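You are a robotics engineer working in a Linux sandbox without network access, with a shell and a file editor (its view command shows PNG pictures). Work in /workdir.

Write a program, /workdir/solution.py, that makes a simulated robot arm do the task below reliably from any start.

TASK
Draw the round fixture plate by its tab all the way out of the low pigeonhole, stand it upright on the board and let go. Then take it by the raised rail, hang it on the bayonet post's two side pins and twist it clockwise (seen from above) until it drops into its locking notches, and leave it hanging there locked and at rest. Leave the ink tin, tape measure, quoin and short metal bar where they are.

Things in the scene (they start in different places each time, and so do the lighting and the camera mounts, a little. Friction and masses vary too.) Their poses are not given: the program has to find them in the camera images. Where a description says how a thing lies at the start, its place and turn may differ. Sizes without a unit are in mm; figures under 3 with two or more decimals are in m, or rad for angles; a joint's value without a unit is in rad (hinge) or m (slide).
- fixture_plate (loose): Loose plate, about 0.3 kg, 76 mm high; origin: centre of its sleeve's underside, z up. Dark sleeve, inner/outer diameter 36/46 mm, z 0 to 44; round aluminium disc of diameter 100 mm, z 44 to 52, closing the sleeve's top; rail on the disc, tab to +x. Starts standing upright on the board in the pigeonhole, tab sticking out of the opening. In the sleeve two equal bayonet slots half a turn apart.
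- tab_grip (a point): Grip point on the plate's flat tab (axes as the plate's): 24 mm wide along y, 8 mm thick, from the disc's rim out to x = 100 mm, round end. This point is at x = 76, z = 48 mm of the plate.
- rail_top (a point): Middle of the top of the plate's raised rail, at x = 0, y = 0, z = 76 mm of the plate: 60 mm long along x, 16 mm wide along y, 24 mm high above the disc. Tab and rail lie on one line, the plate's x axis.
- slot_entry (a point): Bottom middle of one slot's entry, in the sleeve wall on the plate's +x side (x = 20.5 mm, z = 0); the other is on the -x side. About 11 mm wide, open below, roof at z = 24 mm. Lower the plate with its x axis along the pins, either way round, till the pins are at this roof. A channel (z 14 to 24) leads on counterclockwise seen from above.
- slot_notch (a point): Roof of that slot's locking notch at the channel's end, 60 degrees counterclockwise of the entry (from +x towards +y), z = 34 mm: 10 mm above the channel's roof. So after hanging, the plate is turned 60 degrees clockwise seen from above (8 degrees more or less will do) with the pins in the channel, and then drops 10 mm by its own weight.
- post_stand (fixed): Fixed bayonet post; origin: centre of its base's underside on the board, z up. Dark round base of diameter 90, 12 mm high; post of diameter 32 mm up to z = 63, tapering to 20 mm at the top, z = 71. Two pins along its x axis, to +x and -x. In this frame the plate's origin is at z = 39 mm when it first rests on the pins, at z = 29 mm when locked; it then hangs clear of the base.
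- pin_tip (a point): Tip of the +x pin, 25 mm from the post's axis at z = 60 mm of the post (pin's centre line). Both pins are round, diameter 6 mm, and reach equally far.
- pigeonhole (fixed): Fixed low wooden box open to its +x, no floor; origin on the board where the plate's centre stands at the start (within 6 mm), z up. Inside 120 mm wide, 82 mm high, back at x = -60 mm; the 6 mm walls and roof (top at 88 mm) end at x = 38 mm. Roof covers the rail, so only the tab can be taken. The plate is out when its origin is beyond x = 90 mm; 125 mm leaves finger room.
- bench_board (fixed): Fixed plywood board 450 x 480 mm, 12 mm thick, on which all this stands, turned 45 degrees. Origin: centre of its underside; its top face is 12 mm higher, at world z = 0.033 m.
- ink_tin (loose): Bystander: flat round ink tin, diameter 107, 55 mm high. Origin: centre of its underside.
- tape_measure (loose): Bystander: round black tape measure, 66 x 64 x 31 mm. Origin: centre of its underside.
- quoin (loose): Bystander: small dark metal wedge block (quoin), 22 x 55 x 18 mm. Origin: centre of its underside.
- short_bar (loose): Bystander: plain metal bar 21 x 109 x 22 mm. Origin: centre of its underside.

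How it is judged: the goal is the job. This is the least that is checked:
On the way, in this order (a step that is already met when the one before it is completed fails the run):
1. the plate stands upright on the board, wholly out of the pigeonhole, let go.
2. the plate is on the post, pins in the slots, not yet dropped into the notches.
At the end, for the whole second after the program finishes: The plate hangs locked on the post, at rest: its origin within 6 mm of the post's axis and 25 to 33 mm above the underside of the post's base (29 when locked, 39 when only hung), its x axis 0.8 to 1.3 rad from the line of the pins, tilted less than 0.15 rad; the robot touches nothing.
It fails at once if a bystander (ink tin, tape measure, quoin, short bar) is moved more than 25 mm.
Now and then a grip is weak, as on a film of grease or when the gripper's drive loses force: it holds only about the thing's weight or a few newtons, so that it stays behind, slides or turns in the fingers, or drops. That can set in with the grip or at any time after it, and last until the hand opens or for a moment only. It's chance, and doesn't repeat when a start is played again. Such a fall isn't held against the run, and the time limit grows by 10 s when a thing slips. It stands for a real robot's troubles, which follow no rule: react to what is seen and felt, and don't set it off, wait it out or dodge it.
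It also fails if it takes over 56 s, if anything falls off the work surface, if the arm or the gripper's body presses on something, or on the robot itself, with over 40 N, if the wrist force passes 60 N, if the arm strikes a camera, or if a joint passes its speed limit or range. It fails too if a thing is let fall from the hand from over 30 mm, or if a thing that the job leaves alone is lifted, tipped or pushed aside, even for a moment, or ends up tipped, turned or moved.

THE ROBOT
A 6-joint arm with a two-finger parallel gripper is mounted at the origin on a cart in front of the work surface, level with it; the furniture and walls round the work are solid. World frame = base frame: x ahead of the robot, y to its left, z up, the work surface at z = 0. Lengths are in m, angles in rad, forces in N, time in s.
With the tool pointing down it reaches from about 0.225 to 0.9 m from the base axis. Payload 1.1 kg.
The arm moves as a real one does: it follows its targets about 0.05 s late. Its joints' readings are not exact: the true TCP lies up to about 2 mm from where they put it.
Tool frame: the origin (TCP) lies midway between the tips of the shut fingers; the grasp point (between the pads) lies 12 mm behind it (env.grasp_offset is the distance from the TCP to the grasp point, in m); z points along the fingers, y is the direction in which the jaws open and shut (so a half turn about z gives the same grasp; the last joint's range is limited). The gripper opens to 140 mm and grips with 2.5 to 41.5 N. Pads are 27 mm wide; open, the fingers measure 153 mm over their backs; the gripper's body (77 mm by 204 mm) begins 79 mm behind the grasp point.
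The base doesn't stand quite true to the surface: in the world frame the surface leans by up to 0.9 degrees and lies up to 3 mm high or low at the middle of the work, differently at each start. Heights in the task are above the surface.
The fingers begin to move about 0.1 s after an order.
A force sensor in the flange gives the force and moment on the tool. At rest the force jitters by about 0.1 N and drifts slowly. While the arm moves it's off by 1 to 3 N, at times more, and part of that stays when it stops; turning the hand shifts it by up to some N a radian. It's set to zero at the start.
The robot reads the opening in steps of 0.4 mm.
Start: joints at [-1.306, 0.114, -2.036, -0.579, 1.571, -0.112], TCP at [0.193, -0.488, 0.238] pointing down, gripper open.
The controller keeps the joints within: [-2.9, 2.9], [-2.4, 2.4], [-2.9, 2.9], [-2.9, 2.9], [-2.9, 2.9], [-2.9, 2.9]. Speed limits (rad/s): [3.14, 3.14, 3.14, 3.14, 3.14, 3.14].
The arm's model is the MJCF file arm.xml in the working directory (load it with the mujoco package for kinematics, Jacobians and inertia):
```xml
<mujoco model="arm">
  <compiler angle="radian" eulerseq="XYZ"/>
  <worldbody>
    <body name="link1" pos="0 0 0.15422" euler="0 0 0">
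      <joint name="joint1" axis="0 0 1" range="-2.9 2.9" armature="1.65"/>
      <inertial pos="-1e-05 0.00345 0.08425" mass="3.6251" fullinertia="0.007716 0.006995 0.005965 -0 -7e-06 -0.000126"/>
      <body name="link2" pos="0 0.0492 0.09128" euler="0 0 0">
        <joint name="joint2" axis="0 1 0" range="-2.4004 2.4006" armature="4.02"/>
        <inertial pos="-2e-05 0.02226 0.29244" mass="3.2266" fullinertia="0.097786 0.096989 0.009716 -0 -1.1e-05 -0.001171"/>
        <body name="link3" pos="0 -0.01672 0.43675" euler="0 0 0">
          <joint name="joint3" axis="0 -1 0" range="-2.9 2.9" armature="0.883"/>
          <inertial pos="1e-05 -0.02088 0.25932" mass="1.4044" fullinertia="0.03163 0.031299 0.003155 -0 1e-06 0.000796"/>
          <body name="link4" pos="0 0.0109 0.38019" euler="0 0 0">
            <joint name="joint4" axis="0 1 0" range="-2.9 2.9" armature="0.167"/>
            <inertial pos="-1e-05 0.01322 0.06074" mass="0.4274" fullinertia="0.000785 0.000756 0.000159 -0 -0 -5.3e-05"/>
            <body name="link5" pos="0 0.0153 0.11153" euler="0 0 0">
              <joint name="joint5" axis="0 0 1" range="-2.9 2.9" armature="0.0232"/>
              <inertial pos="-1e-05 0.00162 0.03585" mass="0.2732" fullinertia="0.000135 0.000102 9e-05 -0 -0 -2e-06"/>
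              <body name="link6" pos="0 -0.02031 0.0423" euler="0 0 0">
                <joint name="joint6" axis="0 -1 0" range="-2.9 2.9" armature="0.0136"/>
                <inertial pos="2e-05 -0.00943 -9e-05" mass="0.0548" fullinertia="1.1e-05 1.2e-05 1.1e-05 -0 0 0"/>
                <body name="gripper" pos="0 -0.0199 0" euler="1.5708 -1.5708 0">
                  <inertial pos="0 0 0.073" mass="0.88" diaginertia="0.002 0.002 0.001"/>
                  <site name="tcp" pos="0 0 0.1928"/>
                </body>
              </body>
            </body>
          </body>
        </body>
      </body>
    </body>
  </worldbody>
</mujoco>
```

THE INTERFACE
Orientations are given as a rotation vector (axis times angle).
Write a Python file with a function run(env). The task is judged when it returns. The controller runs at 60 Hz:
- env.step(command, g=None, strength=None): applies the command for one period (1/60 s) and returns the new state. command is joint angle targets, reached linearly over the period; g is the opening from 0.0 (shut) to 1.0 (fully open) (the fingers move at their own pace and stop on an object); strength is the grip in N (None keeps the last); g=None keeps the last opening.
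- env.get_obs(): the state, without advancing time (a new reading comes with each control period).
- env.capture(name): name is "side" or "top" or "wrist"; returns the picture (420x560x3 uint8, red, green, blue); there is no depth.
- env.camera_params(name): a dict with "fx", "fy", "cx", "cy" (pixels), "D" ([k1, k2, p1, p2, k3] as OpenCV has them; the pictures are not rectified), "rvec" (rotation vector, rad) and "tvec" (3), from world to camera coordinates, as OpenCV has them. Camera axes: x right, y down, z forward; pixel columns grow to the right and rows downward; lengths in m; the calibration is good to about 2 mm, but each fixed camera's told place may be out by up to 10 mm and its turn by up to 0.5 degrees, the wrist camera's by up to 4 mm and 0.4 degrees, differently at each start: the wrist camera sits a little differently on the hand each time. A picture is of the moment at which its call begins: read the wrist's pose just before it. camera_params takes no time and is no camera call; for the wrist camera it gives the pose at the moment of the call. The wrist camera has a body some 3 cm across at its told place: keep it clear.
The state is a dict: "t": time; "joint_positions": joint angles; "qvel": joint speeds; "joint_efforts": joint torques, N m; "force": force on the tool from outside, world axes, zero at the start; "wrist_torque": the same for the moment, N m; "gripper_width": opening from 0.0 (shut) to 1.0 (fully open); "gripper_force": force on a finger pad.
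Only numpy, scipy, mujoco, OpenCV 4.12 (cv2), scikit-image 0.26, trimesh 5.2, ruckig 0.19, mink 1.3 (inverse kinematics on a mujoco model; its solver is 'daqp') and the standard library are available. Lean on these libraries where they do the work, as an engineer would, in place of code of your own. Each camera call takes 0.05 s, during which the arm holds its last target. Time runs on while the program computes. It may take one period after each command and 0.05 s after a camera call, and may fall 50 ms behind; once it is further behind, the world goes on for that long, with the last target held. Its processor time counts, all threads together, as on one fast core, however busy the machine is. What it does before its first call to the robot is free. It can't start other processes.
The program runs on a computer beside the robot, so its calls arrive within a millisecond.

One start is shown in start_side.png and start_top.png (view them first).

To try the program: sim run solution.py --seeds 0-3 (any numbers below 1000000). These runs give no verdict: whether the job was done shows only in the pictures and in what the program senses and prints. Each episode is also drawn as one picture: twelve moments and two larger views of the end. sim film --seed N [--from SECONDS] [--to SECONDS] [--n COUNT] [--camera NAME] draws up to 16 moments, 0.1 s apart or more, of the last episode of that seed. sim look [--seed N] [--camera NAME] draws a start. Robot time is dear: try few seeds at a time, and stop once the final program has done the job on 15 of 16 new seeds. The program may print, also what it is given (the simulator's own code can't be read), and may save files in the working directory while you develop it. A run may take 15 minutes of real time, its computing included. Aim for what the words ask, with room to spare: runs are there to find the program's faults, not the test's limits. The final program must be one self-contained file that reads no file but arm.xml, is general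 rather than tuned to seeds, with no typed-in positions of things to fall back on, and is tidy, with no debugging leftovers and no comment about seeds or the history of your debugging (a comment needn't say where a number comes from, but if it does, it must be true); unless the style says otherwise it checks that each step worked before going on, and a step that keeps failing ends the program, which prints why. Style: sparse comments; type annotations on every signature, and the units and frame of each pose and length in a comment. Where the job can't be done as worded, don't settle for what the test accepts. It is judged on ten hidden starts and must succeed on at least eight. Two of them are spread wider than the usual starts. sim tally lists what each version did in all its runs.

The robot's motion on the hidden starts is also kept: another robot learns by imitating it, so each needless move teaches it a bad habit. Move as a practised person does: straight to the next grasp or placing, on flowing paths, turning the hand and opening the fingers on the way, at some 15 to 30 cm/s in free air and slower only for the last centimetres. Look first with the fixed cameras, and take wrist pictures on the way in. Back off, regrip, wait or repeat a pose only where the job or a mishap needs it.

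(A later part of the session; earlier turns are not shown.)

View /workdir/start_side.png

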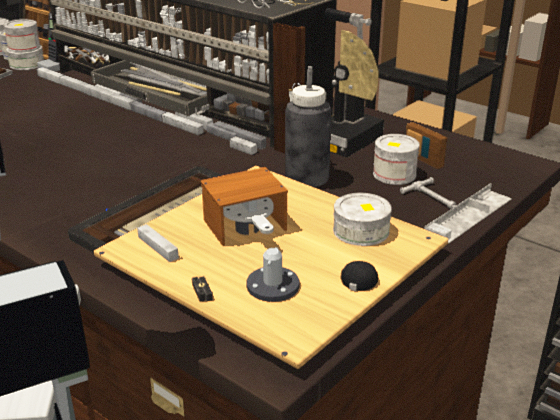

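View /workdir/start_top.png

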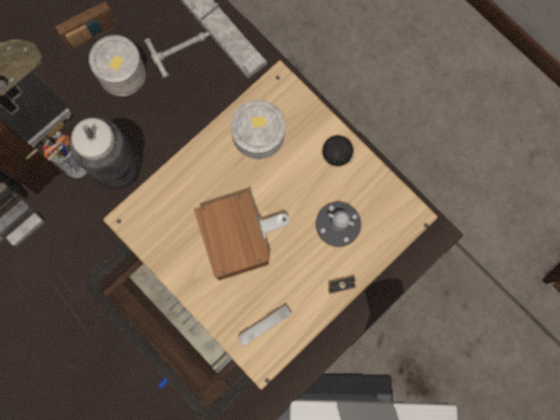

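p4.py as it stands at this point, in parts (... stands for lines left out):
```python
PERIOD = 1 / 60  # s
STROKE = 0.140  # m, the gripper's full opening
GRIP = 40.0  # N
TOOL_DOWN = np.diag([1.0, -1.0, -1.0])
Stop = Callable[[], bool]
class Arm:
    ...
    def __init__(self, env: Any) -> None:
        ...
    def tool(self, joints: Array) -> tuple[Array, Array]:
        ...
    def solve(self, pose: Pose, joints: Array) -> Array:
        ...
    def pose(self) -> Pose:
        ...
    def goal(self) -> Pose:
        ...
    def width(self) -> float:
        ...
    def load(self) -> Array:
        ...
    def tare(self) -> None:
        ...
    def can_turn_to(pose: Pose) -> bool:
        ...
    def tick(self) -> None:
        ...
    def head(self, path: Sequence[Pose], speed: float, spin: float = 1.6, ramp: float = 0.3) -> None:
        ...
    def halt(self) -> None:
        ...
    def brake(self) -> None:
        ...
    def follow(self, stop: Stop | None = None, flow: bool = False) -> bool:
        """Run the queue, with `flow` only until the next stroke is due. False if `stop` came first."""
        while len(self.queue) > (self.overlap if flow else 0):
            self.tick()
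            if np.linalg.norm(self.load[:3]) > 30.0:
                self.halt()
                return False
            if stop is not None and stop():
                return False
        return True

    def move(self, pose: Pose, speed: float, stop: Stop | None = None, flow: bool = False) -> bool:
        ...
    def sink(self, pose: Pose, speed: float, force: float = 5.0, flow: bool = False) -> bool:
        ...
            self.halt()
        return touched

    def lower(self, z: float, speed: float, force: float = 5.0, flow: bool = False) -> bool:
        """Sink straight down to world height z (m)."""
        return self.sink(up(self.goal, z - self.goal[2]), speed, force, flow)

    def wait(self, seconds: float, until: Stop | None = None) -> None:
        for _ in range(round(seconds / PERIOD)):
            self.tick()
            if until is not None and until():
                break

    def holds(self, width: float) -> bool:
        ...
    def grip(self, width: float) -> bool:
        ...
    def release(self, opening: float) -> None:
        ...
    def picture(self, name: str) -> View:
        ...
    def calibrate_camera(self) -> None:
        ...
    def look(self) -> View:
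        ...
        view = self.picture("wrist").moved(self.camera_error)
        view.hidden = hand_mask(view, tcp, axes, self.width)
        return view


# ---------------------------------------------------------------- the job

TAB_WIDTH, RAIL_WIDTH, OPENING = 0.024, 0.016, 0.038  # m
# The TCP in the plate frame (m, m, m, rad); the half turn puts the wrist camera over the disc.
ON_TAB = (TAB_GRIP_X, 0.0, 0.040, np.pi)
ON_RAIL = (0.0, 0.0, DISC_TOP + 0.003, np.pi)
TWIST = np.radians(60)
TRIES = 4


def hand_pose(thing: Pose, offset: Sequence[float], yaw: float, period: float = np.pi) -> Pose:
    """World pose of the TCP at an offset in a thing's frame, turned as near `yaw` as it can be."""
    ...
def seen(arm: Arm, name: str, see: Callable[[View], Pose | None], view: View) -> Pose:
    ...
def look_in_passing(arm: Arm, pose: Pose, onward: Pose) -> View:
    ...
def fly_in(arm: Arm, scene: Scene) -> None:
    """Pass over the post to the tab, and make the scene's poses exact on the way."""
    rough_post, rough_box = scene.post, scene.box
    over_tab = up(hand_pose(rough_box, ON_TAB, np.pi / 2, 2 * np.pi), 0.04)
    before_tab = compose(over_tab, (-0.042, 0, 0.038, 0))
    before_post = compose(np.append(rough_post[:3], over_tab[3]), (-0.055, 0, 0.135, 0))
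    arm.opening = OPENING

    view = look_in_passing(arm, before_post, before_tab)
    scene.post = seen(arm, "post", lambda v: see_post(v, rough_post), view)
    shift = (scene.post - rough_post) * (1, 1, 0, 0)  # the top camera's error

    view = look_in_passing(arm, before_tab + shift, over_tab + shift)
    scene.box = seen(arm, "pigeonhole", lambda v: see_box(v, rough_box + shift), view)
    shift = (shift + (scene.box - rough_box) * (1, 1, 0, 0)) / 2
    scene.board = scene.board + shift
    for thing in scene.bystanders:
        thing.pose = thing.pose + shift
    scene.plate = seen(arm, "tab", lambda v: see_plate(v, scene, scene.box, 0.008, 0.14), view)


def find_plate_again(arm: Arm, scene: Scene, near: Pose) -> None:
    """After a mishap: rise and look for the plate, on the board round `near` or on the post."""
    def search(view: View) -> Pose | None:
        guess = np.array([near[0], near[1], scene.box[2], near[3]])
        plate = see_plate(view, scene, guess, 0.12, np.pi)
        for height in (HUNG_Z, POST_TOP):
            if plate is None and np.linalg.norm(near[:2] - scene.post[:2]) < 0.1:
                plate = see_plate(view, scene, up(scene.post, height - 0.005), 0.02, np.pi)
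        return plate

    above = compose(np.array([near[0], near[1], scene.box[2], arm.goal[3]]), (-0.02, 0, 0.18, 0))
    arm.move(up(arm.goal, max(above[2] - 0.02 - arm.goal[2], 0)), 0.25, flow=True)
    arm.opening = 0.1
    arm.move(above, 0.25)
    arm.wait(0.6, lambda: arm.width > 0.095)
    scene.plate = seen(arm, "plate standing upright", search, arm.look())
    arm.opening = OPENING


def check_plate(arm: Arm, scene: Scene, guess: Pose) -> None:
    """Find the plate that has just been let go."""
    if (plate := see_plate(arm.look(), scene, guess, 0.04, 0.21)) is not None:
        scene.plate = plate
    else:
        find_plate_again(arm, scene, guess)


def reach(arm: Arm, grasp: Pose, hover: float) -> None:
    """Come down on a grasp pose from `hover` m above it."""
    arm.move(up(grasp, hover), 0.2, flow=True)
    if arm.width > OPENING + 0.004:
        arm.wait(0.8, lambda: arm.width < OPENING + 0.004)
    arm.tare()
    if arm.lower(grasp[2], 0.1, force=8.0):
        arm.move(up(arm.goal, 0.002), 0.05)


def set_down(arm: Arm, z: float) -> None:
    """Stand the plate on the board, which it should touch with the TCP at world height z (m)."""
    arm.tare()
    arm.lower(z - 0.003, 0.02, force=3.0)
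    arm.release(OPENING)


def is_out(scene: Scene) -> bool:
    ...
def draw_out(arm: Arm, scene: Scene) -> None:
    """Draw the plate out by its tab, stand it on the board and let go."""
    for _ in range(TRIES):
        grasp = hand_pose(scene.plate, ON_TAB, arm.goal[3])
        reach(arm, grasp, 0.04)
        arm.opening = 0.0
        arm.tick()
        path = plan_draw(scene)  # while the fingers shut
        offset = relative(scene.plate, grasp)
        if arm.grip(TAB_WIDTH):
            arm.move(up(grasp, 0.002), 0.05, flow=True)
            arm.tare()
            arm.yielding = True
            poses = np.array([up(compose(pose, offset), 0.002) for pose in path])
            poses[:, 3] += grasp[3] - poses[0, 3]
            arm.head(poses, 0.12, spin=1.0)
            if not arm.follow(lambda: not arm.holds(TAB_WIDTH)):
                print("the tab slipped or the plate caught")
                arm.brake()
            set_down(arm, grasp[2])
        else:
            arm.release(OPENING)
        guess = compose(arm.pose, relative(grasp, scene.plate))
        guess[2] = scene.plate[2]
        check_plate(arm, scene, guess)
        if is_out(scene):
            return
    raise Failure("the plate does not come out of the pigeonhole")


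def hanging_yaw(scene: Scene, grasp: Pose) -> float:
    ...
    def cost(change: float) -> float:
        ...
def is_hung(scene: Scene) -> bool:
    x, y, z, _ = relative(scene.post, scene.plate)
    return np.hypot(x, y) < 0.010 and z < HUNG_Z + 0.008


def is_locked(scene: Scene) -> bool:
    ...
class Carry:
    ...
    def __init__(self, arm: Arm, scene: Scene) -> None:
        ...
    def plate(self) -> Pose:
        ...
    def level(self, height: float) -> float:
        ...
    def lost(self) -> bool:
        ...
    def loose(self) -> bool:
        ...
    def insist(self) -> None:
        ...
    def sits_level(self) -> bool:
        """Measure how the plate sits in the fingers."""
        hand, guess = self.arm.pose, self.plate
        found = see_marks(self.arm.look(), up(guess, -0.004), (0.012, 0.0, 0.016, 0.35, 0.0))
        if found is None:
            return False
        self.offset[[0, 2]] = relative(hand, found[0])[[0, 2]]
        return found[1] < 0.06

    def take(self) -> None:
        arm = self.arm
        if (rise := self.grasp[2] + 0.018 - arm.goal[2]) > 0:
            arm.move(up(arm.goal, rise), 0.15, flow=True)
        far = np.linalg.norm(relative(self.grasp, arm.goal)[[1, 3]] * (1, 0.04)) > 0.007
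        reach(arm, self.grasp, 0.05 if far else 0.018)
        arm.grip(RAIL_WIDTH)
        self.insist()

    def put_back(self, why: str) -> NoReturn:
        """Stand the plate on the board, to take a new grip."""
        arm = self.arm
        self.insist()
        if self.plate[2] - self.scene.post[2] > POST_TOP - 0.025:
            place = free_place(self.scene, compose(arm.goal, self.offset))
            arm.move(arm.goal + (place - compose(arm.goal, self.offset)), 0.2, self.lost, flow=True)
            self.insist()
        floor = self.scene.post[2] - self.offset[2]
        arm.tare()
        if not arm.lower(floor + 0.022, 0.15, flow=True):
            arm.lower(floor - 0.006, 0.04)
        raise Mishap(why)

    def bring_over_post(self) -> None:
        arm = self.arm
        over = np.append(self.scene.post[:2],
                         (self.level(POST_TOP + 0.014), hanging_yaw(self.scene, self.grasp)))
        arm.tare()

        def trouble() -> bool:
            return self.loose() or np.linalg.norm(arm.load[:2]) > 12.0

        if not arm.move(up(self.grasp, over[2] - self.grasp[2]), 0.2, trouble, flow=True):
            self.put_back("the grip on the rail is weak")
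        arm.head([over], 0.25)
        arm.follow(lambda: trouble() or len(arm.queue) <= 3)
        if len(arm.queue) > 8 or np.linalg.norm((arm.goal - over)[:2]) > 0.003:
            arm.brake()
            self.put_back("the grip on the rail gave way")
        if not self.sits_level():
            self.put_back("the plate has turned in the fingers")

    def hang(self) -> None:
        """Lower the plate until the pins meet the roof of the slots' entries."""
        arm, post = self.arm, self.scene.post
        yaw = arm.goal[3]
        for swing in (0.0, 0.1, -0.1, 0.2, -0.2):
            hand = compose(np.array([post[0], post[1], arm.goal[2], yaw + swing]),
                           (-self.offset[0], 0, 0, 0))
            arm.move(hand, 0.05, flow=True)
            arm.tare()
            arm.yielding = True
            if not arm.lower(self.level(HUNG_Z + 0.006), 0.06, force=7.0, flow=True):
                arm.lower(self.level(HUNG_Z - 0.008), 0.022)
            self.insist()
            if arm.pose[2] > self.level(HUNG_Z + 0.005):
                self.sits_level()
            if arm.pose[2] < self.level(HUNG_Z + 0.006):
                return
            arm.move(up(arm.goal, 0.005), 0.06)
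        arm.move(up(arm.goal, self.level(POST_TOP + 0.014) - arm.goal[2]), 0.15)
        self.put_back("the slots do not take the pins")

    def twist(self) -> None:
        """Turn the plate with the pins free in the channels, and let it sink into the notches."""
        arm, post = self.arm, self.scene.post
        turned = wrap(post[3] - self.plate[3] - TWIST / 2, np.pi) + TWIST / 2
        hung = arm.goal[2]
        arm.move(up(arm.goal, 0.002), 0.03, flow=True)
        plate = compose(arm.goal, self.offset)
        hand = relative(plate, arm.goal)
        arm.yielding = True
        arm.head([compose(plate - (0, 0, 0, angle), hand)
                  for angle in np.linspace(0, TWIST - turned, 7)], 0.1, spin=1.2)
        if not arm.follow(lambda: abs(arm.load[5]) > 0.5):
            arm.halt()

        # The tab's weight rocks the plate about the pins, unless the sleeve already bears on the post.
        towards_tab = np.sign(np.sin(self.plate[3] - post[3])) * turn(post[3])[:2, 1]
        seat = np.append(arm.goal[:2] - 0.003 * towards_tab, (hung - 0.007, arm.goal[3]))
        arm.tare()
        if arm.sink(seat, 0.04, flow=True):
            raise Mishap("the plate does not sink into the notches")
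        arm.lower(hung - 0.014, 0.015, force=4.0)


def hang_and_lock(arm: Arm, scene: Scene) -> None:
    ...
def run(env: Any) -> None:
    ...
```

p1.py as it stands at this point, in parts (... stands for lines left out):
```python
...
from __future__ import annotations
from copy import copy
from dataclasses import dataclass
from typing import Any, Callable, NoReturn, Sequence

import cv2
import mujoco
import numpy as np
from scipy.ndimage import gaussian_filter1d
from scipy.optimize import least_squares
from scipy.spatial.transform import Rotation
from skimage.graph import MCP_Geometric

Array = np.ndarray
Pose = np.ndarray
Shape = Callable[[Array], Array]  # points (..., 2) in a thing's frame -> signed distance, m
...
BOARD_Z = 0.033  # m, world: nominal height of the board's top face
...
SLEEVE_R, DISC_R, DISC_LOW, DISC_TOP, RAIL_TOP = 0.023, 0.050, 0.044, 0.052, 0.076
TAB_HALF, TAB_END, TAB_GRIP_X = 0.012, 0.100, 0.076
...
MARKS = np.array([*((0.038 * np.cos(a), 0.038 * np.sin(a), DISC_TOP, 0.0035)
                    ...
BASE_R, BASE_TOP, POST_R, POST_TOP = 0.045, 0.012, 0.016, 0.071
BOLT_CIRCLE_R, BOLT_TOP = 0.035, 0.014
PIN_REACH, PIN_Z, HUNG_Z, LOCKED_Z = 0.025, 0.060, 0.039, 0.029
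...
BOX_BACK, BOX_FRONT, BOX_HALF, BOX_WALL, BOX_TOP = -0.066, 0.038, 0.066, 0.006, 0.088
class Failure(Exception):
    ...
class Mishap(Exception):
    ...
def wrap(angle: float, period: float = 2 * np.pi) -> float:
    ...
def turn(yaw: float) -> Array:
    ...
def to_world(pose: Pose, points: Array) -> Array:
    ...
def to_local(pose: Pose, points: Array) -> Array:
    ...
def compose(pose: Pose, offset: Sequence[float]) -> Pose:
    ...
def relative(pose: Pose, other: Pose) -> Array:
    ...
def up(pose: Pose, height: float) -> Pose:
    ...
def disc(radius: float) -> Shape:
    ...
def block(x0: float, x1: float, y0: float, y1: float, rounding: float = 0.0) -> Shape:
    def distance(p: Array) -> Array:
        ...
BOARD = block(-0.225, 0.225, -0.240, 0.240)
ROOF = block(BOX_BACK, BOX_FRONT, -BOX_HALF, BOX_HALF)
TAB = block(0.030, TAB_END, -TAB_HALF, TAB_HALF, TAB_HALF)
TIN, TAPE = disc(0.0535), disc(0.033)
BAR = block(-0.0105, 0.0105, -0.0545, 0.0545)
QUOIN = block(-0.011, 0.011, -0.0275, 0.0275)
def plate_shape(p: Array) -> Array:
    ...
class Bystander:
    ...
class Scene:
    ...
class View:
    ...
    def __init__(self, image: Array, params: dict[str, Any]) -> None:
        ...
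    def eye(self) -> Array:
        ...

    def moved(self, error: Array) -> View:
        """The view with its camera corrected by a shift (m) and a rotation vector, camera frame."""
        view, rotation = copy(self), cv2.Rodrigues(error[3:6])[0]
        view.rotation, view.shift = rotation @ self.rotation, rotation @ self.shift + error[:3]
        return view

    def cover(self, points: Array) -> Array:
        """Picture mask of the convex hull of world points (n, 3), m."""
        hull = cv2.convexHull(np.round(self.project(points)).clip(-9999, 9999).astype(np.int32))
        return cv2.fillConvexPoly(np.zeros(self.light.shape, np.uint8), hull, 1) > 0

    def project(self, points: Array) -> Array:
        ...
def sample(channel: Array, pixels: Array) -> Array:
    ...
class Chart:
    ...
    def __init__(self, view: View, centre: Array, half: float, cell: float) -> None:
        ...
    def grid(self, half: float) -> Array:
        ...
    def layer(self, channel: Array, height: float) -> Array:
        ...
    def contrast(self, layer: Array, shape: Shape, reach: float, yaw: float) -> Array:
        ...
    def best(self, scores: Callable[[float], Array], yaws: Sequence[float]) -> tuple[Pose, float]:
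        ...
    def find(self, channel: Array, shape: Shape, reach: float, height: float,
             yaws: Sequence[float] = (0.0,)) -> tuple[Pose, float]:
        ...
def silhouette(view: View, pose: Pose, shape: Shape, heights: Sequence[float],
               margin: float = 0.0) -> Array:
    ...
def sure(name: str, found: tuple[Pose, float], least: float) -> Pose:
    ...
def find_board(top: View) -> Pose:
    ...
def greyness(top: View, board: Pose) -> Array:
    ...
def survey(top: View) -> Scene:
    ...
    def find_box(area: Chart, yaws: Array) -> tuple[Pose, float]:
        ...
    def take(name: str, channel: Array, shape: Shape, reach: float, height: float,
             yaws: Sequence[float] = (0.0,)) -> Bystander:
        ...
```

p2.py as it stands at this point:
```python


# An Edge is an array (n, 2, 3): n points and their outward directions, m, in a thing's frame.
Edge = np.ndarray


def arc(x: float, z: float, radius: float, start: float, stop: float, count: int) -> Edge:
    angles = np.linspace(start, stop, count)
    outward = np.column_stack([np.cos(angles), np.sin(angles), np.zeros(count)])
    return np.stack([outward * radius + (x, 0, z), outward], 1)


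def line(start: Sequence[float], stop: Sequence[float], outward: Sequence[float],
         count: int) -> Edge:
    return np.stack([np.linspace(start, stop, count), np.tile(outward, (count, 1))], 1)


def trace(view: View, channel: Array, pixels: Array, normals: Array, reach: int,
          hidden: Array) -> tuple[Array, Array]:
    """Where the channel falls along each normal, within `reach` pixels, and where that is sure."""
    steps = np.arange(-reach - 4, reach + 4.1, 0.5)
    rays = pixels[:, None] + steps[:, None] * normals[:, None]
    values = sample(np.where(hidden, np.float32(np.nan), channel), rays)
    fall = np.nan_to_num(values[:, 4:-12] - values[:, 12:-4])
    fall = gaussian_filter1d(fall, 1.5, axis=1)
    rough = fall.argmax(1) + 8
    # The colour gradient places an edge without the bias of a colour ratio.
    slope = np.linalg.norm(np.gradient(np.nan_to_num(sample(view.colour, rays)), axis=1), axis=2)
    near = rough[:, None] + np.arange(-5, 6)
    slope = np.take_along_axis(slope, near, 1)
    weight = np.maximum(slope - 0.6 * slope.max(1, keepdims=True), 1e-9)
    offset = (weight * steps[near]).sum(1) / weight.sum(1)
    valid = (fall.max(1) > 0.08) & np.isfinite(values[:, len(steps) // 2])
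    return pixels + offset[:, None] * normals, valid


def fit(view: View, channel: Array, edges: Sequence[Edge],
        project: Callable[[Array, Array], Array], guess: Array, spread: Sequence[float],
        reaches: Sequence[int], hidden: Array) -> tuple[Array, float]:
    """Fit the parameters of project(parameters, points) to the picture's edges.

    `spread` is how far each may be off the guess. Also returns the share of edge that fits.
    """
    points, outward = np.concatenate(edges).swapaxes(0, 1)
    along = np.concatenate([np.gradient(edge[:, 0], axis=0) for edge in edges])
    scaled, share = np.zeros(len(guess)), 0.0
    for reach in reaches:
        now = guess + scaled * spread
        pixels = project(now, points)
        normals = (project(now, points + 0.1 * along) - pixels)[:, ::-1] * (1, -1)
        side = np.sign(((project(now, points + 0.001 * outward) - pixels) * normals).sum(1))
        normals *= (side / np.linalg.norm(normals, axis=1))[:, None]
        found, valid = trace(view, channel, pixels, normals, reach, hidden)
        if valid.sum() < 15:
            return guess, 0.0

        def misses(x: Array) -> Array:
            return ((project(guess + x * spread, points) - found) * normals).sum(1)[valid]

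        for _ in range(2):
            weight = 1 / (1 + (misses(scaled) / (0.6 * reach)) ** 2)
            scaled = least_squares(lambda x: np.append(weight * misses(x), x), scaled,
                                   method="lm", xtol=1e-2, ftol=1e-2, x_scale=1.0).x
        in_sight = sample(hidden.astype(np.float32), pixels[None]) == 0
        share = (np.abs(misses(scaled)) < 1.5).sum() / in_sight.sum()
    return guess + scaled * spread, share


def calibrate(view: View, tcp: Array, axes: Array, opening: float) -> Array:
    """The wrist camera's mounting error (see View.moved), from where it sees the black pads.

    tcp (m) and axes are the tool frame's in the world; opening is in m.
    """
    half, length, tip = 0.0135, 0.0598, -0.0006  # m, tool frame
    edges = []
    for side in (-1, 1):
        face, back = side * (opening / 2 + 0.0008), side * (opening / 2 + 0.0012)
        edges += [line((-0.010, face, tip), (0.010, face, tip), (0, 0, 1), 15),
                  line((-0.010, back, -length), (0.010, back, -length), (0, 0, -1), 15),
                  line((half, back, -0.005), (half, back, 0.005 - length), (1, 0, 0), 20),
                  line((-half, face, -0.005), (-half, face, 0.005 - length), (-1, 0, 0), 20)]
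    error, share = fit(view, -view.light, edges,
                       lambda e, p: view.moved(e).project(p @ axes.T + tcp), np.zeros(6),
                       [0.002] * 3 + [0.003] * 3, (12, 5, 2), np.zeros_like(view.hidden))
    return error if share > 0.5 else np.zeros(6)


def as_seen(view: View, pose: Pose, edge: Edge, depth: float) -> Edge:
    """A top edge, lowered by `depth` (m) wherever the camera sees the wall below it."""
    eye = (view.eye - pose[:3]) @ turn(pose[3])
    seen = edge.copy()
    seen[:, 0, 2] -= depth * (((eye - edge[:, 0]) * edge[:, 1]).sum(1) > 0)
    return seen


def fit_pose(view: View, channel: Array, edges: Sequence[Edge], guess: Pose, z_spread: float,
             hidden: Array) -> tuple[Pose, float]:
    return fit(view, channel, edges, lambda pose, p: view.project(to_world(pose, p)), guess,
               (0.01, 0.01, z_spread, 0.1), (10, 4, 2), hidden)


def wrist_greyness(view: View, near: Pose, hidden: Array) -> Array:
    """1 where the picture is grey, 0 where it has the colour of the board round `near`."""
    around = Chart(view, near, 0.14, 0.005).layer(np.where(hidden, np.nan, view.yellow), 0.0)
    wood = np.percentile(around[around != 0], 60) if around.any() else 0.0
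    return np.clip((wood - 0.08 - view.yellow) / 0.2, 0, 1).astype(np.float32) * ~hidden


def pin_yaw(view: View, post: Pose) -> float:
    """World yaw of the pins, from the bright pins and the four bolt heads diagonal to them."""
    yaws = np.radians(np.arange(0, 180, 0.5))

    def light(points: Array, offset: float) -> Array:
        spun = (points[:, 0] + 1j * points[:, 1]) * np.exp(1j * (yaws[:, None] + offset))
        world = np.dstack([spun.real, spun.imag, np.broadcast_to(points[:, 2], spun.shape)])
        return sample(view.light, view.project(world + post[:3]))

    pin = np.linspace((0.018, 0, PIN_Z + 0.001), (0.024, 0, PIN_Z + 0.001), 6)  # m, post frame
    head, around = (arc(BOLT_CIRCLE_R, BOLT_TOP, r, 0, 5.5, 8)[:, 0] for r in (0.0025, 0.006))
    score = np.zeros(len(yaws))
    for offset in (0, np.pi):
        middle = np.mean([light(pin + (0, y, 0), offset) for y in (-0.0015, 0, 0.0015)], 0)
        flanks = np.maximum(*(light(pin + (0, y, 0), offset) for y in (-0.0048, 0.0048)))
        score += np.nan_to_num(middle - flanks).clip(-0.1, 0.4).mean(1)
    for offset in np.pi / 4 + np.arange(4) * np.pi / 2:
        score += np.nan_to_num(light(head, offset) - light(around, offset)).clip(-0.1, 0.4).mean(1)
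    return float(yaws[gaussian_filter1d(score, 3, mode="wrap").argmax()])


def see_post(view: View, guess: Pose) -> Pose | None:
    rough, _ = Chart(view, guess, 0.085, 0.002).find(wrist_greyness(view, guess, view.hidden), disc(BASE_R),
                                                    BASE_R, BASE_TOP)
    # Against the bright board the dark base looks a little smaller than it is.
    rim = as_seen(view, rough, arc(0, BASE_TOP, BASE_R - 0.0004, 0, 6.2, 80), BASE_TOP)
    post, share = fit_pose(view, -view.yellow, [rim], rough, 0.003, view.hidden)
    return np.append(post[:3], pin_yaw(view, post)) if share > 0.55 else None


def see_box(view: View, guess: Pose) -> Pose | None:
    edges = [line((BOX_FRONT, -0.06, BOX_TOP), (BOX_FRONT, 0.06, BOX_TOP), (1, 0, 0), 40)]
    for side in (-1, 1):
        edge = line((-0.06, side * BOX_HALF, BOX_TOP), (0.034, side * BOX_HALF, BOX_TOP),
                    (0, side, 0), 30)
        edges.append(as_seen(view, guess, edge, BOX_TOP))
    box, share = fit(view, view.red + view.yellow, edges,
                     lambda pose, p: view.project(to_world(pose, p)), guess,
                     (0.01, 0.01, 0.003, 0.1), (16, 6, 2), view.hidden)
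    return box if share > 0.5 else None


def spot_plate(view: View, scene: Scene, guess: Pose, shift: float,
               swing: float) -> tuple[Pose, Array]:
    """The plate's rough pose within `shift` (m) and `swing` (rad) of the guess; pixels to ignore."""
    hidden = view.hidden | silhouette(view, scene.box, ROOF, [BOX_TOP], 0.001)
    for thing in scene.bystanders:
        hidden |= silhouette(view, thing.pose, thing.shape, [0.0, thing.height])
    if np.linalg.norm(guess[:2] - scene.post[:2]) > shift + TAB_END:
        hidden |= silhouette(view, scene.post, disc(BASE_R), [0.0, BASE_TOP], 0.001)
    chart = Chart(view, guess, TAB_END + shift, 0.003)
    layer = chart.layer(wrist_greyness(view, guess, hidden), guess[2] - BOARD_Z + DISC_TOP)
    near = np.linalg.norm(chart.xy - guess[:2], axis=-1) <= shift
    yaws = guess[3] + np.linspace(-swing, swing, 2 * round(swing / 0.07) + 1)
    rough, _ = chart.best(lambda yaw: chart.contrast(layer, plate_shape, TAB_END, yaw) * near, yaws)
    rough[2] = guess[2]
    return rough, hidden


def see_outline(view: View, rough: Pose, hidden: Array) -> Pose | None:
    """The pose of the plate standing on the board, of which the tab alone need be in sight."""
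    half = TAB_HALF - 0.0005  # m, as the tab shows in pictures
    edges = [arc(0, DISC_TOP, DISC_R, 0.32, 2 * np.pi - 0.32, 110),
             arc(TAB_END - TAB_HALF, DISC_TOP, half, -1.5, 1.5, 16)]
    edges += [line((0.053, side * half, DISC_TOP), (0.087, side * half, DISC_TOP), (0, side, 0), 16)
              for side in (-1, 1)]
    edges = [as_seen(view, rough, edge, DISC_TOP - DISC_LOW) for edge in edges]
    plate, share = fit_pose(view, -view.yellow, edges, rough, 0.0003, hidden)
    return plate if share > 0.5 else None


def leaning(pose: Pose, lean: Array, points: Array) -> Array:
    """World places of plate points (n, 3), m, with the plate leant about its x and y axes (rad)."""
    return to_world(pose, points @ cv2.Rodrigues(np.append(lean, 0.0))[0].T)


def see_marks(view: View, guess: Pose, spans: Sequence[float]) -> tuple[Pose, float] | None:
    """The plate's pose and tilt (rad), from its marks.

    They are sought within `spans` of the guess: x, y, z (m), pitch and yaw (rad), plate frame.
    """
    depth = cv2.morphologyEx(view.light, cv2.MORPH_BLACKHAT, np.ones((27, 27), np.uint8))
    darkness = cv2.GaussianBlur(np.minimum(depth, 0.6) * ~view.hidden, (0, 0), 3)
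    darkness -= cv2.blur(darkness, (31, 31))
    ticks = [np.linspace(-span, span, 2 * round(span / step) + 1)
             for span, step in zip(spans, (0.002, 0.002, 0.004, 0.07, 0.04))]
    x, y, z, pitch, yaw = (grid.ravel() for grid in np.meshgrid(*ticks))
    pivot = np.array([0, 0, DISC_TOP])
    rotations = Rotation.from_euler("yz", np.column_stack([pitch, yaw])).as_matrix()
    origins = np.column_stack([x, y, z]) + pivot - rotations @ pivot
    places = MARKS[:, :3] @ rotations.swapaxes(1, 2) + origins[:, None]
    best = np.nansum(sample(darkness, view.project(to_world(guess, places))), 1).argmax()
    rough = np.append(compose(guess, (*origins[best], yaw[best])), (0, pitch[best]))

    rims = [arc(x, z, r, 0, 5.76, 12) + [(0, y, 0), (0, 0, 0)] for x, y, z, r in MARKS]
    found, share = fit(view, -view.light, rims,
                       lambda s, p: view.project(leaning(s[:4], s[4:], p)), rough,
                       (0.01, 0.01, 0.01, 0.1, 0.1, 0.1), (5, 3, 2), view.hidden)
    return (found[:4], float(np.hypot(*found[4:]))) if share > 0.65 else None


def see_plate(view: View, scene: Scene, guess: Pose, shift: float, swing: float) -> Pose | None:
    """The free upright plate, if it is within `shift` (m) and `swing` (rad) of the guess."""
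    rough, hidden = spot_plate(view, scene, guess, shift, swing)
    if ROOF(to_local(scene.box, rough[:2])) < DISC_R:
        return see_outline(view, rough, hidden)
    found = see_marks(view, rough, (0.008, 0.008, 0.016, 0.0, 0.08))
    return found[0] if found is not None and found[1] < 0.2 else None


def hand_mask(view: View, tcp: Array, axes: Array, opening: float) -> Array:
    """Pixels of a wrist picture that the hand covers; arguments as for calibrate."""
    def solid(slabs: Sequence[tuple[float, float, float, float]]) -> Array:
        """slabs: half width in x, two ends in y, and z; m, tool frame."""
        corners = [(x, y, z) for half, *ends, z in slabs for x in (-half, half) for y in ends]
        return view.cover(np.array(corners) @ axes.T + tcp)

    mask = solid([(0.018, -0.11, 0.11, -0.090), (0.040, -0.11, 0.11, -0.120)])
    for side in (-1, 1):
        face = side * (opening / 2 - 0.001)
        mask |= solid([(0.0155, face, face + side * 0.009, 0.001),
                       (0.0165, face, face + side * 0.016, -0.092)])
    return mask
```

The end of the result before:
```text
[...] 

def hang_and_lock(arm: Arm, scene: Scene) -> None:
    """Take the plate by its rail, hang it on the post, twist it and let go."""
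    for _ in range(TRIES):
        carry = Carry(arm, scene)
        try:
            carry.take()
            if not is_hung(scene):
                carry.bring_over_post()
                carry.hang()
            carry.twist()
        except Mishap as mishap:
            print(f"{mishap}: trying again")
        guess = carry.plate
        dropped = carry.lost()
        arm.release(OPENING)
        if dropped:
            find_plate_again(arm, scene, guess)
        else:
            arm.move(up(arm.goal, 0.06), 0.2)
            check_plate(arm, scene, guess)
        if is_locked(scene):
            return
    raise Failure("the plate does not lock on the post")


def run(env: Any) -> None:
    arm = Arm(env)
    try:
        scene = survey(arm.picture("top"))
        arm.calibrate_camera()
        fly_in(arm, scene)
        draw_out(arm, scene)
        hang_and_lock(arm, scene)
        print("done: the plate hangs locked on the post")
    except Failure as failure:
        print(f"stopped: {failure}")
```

```bash
cd /workdir; python3 - <<'E'
s=open('p4.py').read()
a=s.index("\n        # The tab's weight rocks"); b=s.index("        arm.lower(hung - 0.014")
s=s[:a]+'''        arm.tare()
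        if arm.lower(hung - 0.006, 0.04, flow=True):
            raise Mishap("the plate does not sink into the notches")
'''+s[b:]
s=s.replace("(TAB_GRIP_X, 0.0, 0.040, np.pi)","(TAB_GRIP_X, 0.0, 0.038, np.pi)").replace("DISC_TOP + 0.003, np.pi)","DISC_TOP + 0.001, np.pi)")
s=s.replace("(-0.042, 0, 0.038, 0)","(-0.042, 0, 0.040, 0)")
s=s.replace("TAB_WIDTH, RAIL_WIDTH, OPENING = 0.024, 0.016, 0.038  # m","TAB_WIDTH, RAIL_WIDTH = 0.024, 0.016  # m\nOPENING, WIDE_OPENING = 0.038, 0.052  # m; the wide one leaves the plate room to rock on the pins")
s=s.replace('''    if arm.width > OPENING + 0.004:
        arm.wait(0.8, lambda: arm.width < OPENING + 0.004)
''','''    arm.wait(0.8, lambda: abs(arm.width - arm.opening) < 0.005)
''')
s=s.replace('''            self.tick()
            if until is not None and until():
                break
''','''            if until():
                break
            self.tick()
''').replace("until: Stop | None = None","until: Stop")
s=s.replace("z < HUNG_Z + 0.008","z < HUNG_Z + 0.012")
s=s.replace("self.level(HUNG_Z + 0.005):","self.level(HUNG_Z + 0.004):").replace("if arm.pose[2] < self.level(HUNG_Z + 0.006):","if arm.pose[2] < self.level(HUNG_Z + 0.009):")
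s=s.replace("arm.move(up(arm.goal, 0.002), 0.03, flow=True)","arm.move(up(arm.goal, 0.0025), 0.03, flow=True)")
s=s.replace('''        arm = self.arm
        if (rise :=''','''        arm = self.arm
        if np.linalg.norm(self.grasp[:2] - self.scene.post[:2]) < BASE_R:
            arm.opening = WIDE_OPENING
        if (rise :=''')
s=s.replace('''        arm.release(OPENING)
        if dropped''','''        arm.release(WIDE_OPENING)
        if dropped''').replace("return found[1] < 0.06","return found[1] < 0.1")
s=s.replace("if len(arm.queue) > 8 or np.linalg.norm((arm.goal - over)[:2]) > 0.003:","if np.linalg.norm((arm.target - over)[:2]) > 0.005:")
open('p4.py','w').write(s)
E
cat > build.sh <<'E'
cat p1.py p2.py p3.py p4.py > solution.py; cat solution.py wrap.py $1 > dev.py
E
sh build.sh; sim run dev.py --seeds 100-107 | grep -v 'drawn\|printed'| sed 's/(forces smoothed.*limit)//'
```

```text
seed 100: ran (15.02 s, 0.28 s of it while the program computed)
  peaks : {'wrist_N': 4.9, 'joint_speed': 0.64}
      2.48 see_post [493.9  72.3  34.5 142.5] 1.00
      3.68 see_box [519.7 384.9  34.4 251.1] 0.95
      3.68 see_outline [519.6 381.6  34.4 253.8] 1.00
      6.67 see_marks [482.3 267.6  34.2 253.8] tilt 0.008 share 1.00 rel post [ 128.1 -147.9   -0.3  111.3]
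      9.51 see_marks [493.3  73.1 120.8 321.5] tilt 0.002 share 1.00 rel post [  0.9  -0.3  86.3 179. ]
      13.68 see_marks [495.2  73.   63.1 264.1] tilt 0.123 share 1.00 rel post [ -0.6  -1.4  28.6 121.6]
    done: the plate hangs locked on the post
    id 0.5150
seed 101: ran (15.26 s, 0.33 s of it while the program computed)
  peaks : {'wrist_N': 14.12, 'joint_speed': 0.38}
      2.68 see_post [560.2  41.1  34.1  30.5] 1.00
      3.88 see_box [524.9 370.8  33.7 273.6] 1.00
      3.88 see_outline [528.5 372.9  33.8 272.9] 0.86
      6.92 see_marks [535.8 246.5  33.2 272.8] tilt 0.018 share 1.00 rel post [ 83.3 189.4  -0.9 242.3]
      9.81 see_marks [558.7  40.7 119.8 211. ] tilt 0.012 share 1.00 rel post [ -1.4   0.4  85.7 180.5]
      13.91 see_marks [560.4  40.4  63.7 151.7] tilt 0.140 share 1.00 rel post [ -0.1  -0.7  29.6 121.2]
    done: the plate hangs locked on the post
    id 0.5277
seed 102: ran (15.5 s, 0.37 s of it while the program computed)
  peaks : {'wrist_N': 4.8, 'joint_speed': 0.56}
      2.95 see_post [594.1  83.4  32.6 153. ] 1.00
      4.05 see_box [422.1 280.7  34.9 261.5] 1.00
      4.05 see_outline [421.9 280.1  34.8 262.2] 1.00
      7.10 see_marks [404.9 158.5  32.3 262.4] tilt 0.005 share 1.00 rel post [202.6  19.   -0.3 109.4]
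      9.95 see_marks [592.8  83.4 116.9 332.1] tilt 0.007 share 1.00 rel post [  1.1   0.6  84.3 179.1]
      14.15 see_marks [595.8  84.4  60.9 275.5] tilt 0.126 share 1.00 rel post [ -1.1  -1.7  28.3 122.5]
    done: the plate hangs locked on the post
    id 0.4295
seed 103: ran (14.84 s, 0.36 s of it while the program computed)
  peaks : {'wrist_N': 8.1, 'joint_speed': 0.4}
      2.91 see_post [592.3  77.2  32.2  41. ] 1.00
      3.73 see_box [512.9 299.6  34.2 284.3] 0.90
      3.73 see_outline [510.5 297.1  34.2 285.1] 1.00
      6.81 see_marks [539.7 179.4  32.7 269.9] tilt 0.005 share 0.98 rel post [ 27.3 111.6   0.5 228.9]
      9.39 see_marks [591.7  76.9 118.5 221.6] tilt 0.002 share 1.00 rel post [ -0.6   0.2  86.3 180.6]
      13.49 see_marks [592.5  75.9  62.  160.1] tilt 0.134 share 1.00 rel post [ -0.6  -1.1  29.8 119.1]
    done: the plate hangs locked on the post
    id 0.5123
seed 104: ran (15.4 s, 0.33 s of it while the program computed)
  peaks : {'wrist_N': 5.15, 'joint_speed': 0.38}
      2.53 see_post [515.8  36.1  32.7   6.5] 1.00
      3.80 see_box [519.4 388.8  36.8 255. ] 1.00
      3.80 see_outline [522.  390.6  36.8 254.4] 1.00
      6.92 see_marks [487.9 270.   34.8 254.4] tilt 0.008 share 0.95 rel post [ -1.2 235.5   2.1 247.9]
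      9.90 see_marks [515.   36.  118.7 187.2] tilt 0.008 share 0.96 rel post [ -0.7  -0.   86.  180.7]
      14.05 see_marks [515.4  33.9  61.3 125. ] tilt 0.127 share 0.98 rel post [ -0.6  -2.1  28.6 118.5]
    done: the plate hangs locked on the post
    id 0.5087
seed 105: ran (15.8 s, 0.52 s of it while the program computed)
  peaks : {'wrist_N': 4.54, 'joint_speed': 0.38}
      2.93 see_post [569.5  43.8  36.4  40. ] 0.99
      4.23 see_box [505.6 408.3  38.3 269.9] 0.97
      4.23 see_outline [503.2 409.8  38.2 270.4] 0.98
      7.27 see_marks [507.4 286.7  37.4 270.3] tilt 0.009 share 0.89 rel post [108.6 225.9   1.  230.3]
      10.33 see_marks [569.   43.6 122.6 220.3] tilt 0.001 share 1.00 rel post [ -0.5   0.1  86.2 180.3]
      14.45 see_marks [570.8  42.4  65.9 159.4] tilt 0.128 share 0.95 rel post [  0.1  -1.9  29.5 119.4]
    done: the plate hangs locked on the post
    id 0.5193
seed 106: ran (19.12 s, 2.02 s of it while the program computed)
  peaks : {'wrist_N': 13.63, 'joint_speed': 0.38}
      2.52 see_post [426.8  71.6  32.1 105.5] 1.00
      3.60 see_box [470.3 359.2  26.6 268.6] 0.78
      3.60 see_outline [470.1 354.9  26.7 266.9] 0.87
      6.68 see_marks [469.2 237.   34.8 266.7] tilt 0.009 share 1.00 rel post [148.  -85.    2.7 161.1]
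      9.48 see_marks [426.4  72.3 118.1 284.9] tilt 0.007 share 1.00 rel post [  0.8   0.2  86.  179.4]
      13.58 see_marks None 0.51
      14.10 see_marks None 0.26
      14.10 see_marks None 0.27
      14.10 see_marks None 0.20
      15.03 see_marks None 0.30
      15.03 see_marks None 0.27
      15.03 see_marks None 0.27
      16.07 see_marks None 0.31
      16.07 see_marks None 0.37
      16.07 see_marks None 0.31
      16.98 see_marks None 0.32
      16.98 see_marks None 0.22
      16.98 see_marks None 0.34
    stopped: cannot make out the plate standing upright with the wrist camera
    id 0.4613
seed 107: ran (14.97 s, 0.31 s of it while the program computed)
  peaks : {'wrist_N': 4.62, 'joint_speed': 0.37}
      2.53 see_post [549.1   8.3  35.4 131.5] 1.00
      3.67 see_box [490.6 301.2  34.6 279.2] 0.99
      3.67 see_outline [486.8 301.5  34.6 282.1] 1.00
      6.69 see_marks [510.9 180.3  34.6 281.9] tilt 0.009 share 1.00 rel post [154.1 -85.3  -0.8 150.3]
      9.46 see_marks [548.4   8.6 121.4 310.9] tilt 0.004 share 1.00 rel post [  0.7   0.4  86.  179.4]
      13.62 see_marks [551.2   9.2  63.8 253.3] tilt 0.120 share 1.00 rel post [ -0.7  -2.2  28.4 121.8]
    done: the plate hangs locked on the post
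    id 0.4905
8 run
```

```bash
cd /workdir; cat > t9.py <<'E'
exec(open('lib.py').read())
_tr=trace; last={}
def trace(view,ch,pixels,normals,reach,hidden):
    f,v=_tr(view,ch,pixels,normals,reach,hidden); last.update(p=pixels,f=f,v=v,n=normals,h=hidden); return f,v
def show(v):
    im=cv2.resize(v.im,None,fx=2,fy=2,interpolation=cv2.INTER_CUBIC)
    for a,b,ok in zip(last['p'],last['f'],last['v']):
        cv2.circle(im,tuple(((a+.5)*2).astype(int)),1,(255,0,0),-1)
        if ok: cv2.circle(im,tuple(((b+.5)*2).astype(int)),1,(0,255,0),-1)
    return im[:760,200:1000]
if __name__=='__main__':
    d,sc,V=load('0.4613'); print(see_box(V[3],sc.box*[1,1,0,1]+[0,0,.033,0])*1e3,d['err']*1e3); a=show(V[3])
    see_plate(V[6],sc,compose(V[6].hand,(0,0,-.113,np.pi)),.04,.21); cv2.imwrite('m.png',np.hstack([a,show(V[6])]))
E
python3 t9.py
```

View /workdir/m.png

```text
[ 472.61  359.11   36.4  4685.76] [ 0.31 -0.91  0.03  0.94 -1.66  0.11]
```

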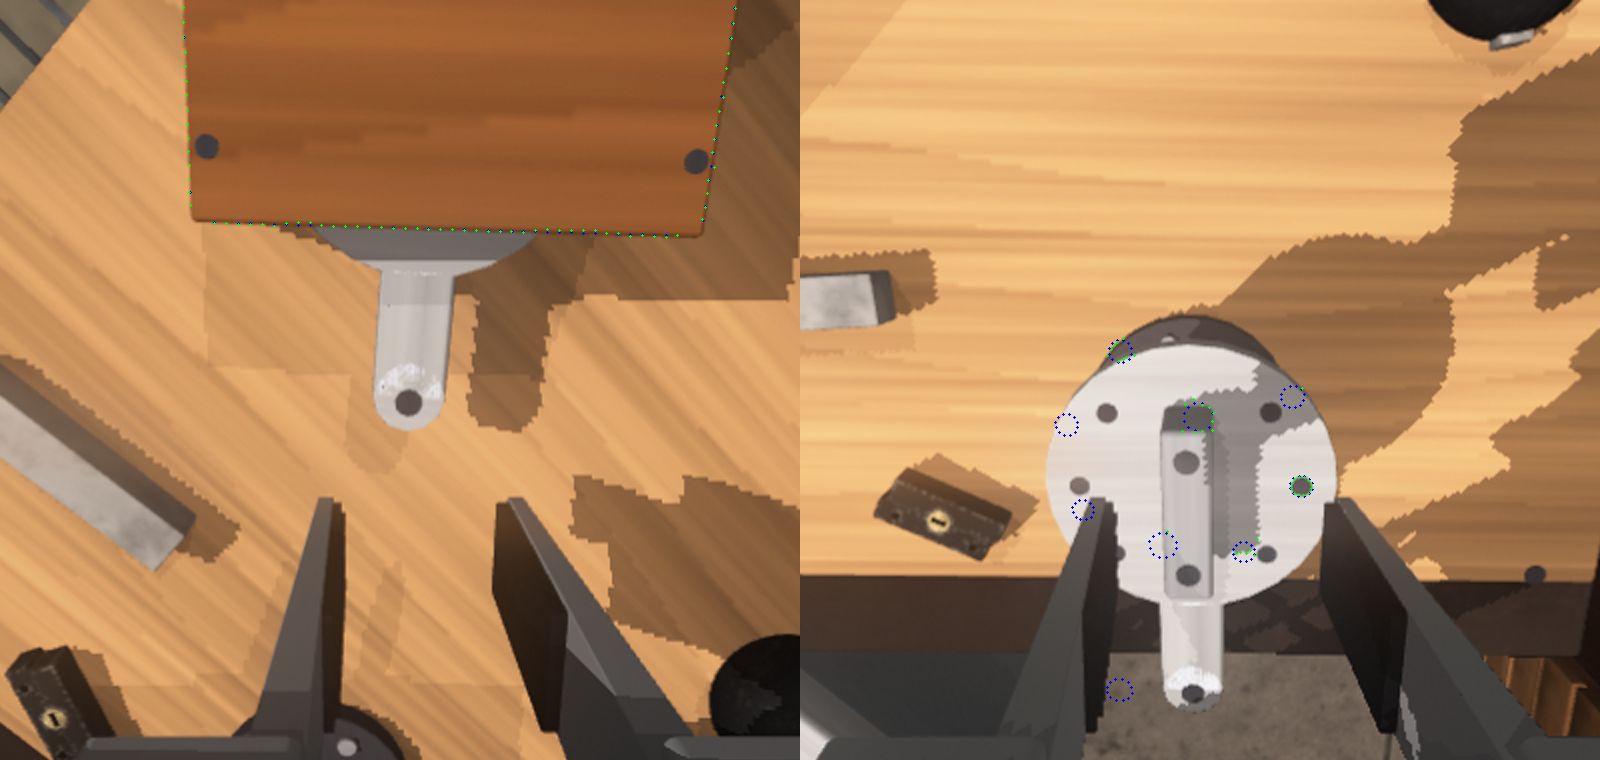

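```bash
cd /workdir; python3 - <<'E'
s=open('p1.py').read()
s=s.replace('''    def cover(self''','''    def rays(self, pixels: Array) -> Array:
        """World directions (n, 3) of the lines of sight through pixels (n, 2)."""
        flat = cv2.undistortPoints((pixels - self.centre) / self.focal, np.eye(3), self.distortion)
        return np.column_stack([flat[:, 0], np.ones(len(flat))]) @ self.rotation

    def cover(self''')
open('p1.py','w').write(s)
s=open('p2.py').read()
a=s.index('def spot_plate'); b=s.index('def hand_mask')
s=s[:a]+'''def see_outline(view: View, scene: Scene, guess: Pose, shift: float, swing: float) -> Pose | None:
    """The plate on the board within `shift` (m) and `swing` (rad) of the guess; the tab will do."""
    hidden = view.hidden | silhouette(view, scene.box, ROOF, [BOX_TOP], 0.001)
    hidden |= silhouette(view, scene.post, disc(BASE_R), [0.0, BASE_TOP], 0.001)
    for thing in scene.bystanders:
        hidden |= silhouette(view, thing.pose, thing.shape, [0.0, thing.height])
    chart = Chart(view, guess, TAB_END + shift, 0.003)
    layer = chart.layer(wrist_greyness(view, guess, hidden), guess[2] - BOARD_Z + DISC_TOP)
    near = np.linalg.norm(chart.xy - guess[:2], axis=-1) <= shift
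    rough, _ = chart.best(lambda yaw: chart.contrast(layer, plate_shape, TAB_END, yaw) * near,
                          guess[3] + either_side(swing, 0.07))
    rough[2] = guess[2]

    half = TAB_HALF - 0.0005  # m, as the tab shows in pictures
    edges = [arc(0, DISC_TOP, DISC_R, 0.32, 2 * np.pi - 0.32, 110),
             arc(TAB_END - TAB_HALF, DISC_TOP, half, -1.5, 1.5, 16)]
    edges += [line((0.053, side * half, DISC_TOP), (0.087, side * half, DISC_TOP), (0, side, 0), 16)
              for side in (-1, 1)]
    edges = [as_seen(view, rough, edge, DISC_TOP - DISC_LOW) for edge in edges]
    plate, share = fit_pose(view, -view.yellow, edges, rough, 0.0003, hidden)
    return plate if share > 0.6 else None


def dark_spots(view: View) -> Array:
    """Centres (n, 2), pixels, of small spots that are darker than all round them."""
    depth = np.zeros_like(view.light)
    for radius in (7, 10, 13):
        ring = cv2.circle(np.zeros((2 * radius + 1,) * 2, np.uint8), (radius, radius), radius, 1)
        depth = np.maximum(depth, cv2.erode(view.light, ring) - view.light)
    spots = ((depth > 0.12) & ~view.hidden).astype(np.uint8)
    _, _, stats, centres = cv2.connectedComponentsWithStats(spots)
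    return centres[1:][stats[1:, cv2.CC_STAT_AREA] >= 6]


def see_marks(view: View, guess: Pose, shift: float, swing: float, rise: float,
              pitch: float = 0.0) -> tuple[Pose, float] | None:
    """The plate's pose and tilt (rad), from its marks.

    It is sought within `shift` and `rise` (m), and `swing` and `pitch` (rad), of the guess.
    """
    spots = dark_spots(view)
    if len(spots) < 3:
        return None
    blank = np.ones(view.light.shape, np.uint8)
    blank[tuple(np.round(spots).astype(int).T[::-1])] = 0
    match = 1 / (1 + (cv2.distanceTransform(blank, cv2.DIST_L2, 3) / 4) ** 2)

    # Try each spot as each of the disc's marks, at each height, pitch and yaw.
    z, lean, yaw = (grid.ravel() for grid in np.meshgrid(
        guess[2] + either_side(rise, 0.008), either_side(pitch, 0.1),
        guess[3] + either_side(swing, 0.07)))
    rotations = Rotation.from_euler("yz", np.column_stack([lean, yaw])).as_matrix()
    marks = MARKS[:, :3] @ rotations.swapaxes(1, 2)
    rays = view.rays(spots)
    drops = (z[:, None] + marks[:, :6, 2] - view.eye[2])[..., None, None]
    origins = view.eye + drops * rays / rays[:, 2:] - marks[:, :6, None]
    near = np.linalg.norm(origins[..., :2] - guess[:2], axis=-1) <= shift
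    if not near.any():
        return None
    origins, trials = origins[near], np.nonzero(near)[0]
    pixels = view.project(origins[:, None] + marks[trials])
    best = map_coordinates(match, pixels.T[::-1], order=0).sum(0).argmax()
    rough = np.append(origins[best], (yaw[trials[best]], 0.0, lean[trials[best]]))

    def project(state: Array, points: Array) -> Array:
        """state: a world pose, then the lean (rad) about the plate's x and y axes."""
        leant = points @ cv2.Rodrigues(np.append(state[4:], 0.0))[0].T
        return view.project(to_world(state[:4], leant))

    rims = [arc(x, z, r, 0, 5.76, 12) + [(0, y, 0), (0, 0, 0)] for x, y, z, r in MARKS]
    fits = [fit(view, -view.light, rims, project, rough + (0, 0, 0, flip, 0, 0),
                (0.01, 0.01, 0.01, 0.1, 0.1, 0.1), (5, 3, 2), view.hidden)
            for flip in ((0.0, np.pi) if swing > np.pi / 2 else (0.0,))]
    found, share = max(fits, key=lambda item: item[1])
    return (found[:4], float(np.hypot(*found[4:]))) if share > 0.65 else None


def see_plate(view: View, scene: Scene, guess: Pose, shift: float, swing: float,
              rise: float) -> Pose | None:
    """The free upright plate, on the post, in the open or partly under the roof."""
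    if (found := see_marks(view, guess, shift, swing, rise)) is not None:
        return found[0] if found[1] < 0.3 else None
    if ROOF(to_local(scene.box, scene.plate[:2])) < DISC_R:
        on_board = up(guess, scene.box[2] - guess[2])
        return see_outline(view, scene, on_board, shift, min(swing, 1.0))
    return None


'''+s[b:]
s=s.replace("def pin_yaw",'''def either_side(span: float, step: float) -> Array:
    return np.linspace(-span, span, 2 * round(span / step) + 1)


def pin_yaw''').replace("(16, 6, 2)","(32, 12, 4, 2)")
open('p2.py','w').write(s)
s=open('p4.py').read()
s=s.replace("see_plate(v, scene, scene.box, 0.008, 0.14)","see_outline(v, scene, scene.box, 0.008, 0.14)")
a=s.index("    def search(view"); b=s.index("    above = compose(")
s=s[:a]+"    guess = up(near, scene.box[2] + 0.032 - near[2])\n"+s[b:]
s=s.replace('''seen(arm, "plate standing upright", search, arm.look())''','''seen(arm, "plate standing upright",
                       lambda view: see_plate(view, scene, guess, 0.14, np.pi, 0.032), arm.look())''')
s=s.replace("guess, 0.04, 0.21))","guess, 0.04, 0.21, 0.016))").replace("up(guess, -0.004), (0.012, 0.0, 0.016, 0.35, 0.0))","up(guess, -0.008), 0.035, 0.0, 0.016, pitch=0.3)")
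open('p4.py','w').write(s)
E
sed -i 's/import gaussian_filter1d/import gaussian_filter1d, map_coordinates/' p1.py
cat > t10.py <<'E'
exec(open('lib.py').read())
_f=fit; last={}
def fit(*a):
    r=_f(*a); last['r']=r[0]; last['s']=r[1]; return r
np.set_printoptions(precision=1); k=np.array([1e3,1e3,1e3,57.3]); T=[]
for f in sorted(glob.glob('d/r_*.pk')):
    d,sc,V=load(f[4:-3]); r=survey(V[0]); g=r.box+(sc.post-r.post)*(1,1,0,0); b=see_box(V[3],g); o=f"{f[4:-3]} {relative(g,b)*k} {last['s']:.2f} |"
    for v in V[4:9]:
        w=d['rec'][V.index(v)][3]['gripper_width']*140; t=time.process_time()
        if w<20: a=see_marks(v,compose(v.hand,(0,0,-.061,np.pi)),.035,0,.016,.3); T.append(time.process_time()-t)
        else: a=see_marks(v,np.r_[v.hand[:2],.066,1.],.14,np.pi,.032); tw=time.process_time()-t
        o+=' None' if a is None else f" {last['s']:.2f}({wrap(a[0][3]-v.hand[3]-np.pi):.1f},{a[1]:.3f})"
    print(o,'%.2f'%tw)
print(max(T))
E
python3 t10.py
```

```text
0.4058 [1.2 2.8 2.9 0. ] 0.95 | 1.00(0.0,0.009) 1.00(0.0,0.010) 0.87(0.0,0.137) 0.88(0.0,0.136) 0.88(0.0,0.136) 0.09
0.4295 [ 0.3  3.6  1.9 -1. ] 1.00 | 1.00(0.0,0.005) 1.00(0.0,0.007) 0.88(0.0,0.126) 0.10
0.4415 [ 1.  -1.   2.6 -0.7] 1.00 | 0.98(-0.0,0.008) 1.00(-0.0,0.008) 0.83(0.0,0.135) 0.85(0.0,0.134) 0.84(0.0,0.135) 0.07
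0.4433 [ 0.3  5.5  2.6 -0.9] 0.94 | 1.00(-0.0,0.025) 1.00(-0.0,0.026) 0.88(0.0,0.134) 0.09
0.4444 [ 1.1  1.   4.3 -0.4] 0.87 | 1.00(-0.0,0.013) 1.00(-0.0,0.008) 0.87(0.0,0.114) 0.08
0.4613 [ 0.   8.3  3.4 -1.5] 0.94 | 1.00(-0.0,0.009) 1.00(-0.0,0.007) 0.87(0.0,0.140) 0.89(0.0,0.140) 0.89(0.0,0.140) 0.09
0.4857 [ 1.3 -3.4  1.7 -1.5] 0.87 | 0.99(-0.0,0.007) 1.00(0.0,0.006) 1.00(0.0,0.005) 0.88(0.1,0.112) 0.11
0.4905 [ 2.  -0.8  1.6  0.2] 0.99 | 1.00(-0.0,0.009) 1.00(0.0,0.004) 0.88(0.0,0.120) 0.10
0.4973 [-2.6  1.9  2.2 -1.2] 0.89 | 1.00(-0.0,0.017) 1.00(0.0,0.010) 0.87(0.0,0.112) 0.86(0.0,0.113) 0.86(0.0,0.113) 0.09
0.5087 [-0.8 -0.1  3.8 -0. ] 1.00 | 0.94(-0.0,0.008) 0.95(0.0,0.008) 0.86(-0.0,0.128) 0.12
0.5123 [-2.2  1.2  1.2  0.8] 0.90 | 0.98(-0.0,0.005) 1.00(-0.0,0.002) 0.90(-0.0,0.135) 0.08
0.5138 [ 1.5 -5.8  2.7 -0.2] 0.90 | 0.97(3.1,0.012) 0.92(0.0,0.008) 0.86(0.0,0.123) 0.08
0.5150 [ 0.5  1.6  1.4 -2.4] 0.95 | 1.00(0.0,0.008) 1.00(0.0,0.002) 0.88(0.0,0.123) 0.09
0.5193 [ 1.2 -4.8  5.2  2.9] 0.99 | 0.90(3.1,0.009) 1.00(0.0,0.001) 0.86(-0.0,0.128) 0.08
0.5265 [ 4.   1.4  3.2 -0. ] 1.00 | 1.00(0.0,0.015) 1.00(0.0,0.010) 1.00(0.0,0.010) 0.89(0.0,0.132) 0.10
0.5277 [ 0.7 -1.8  0.7  0.5] 1.00 | 1.00(-0.0,0.018) 1.00(-0.0,0.012) 0.89(0.0,0.140) 0.11
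0.028198453999999984
```

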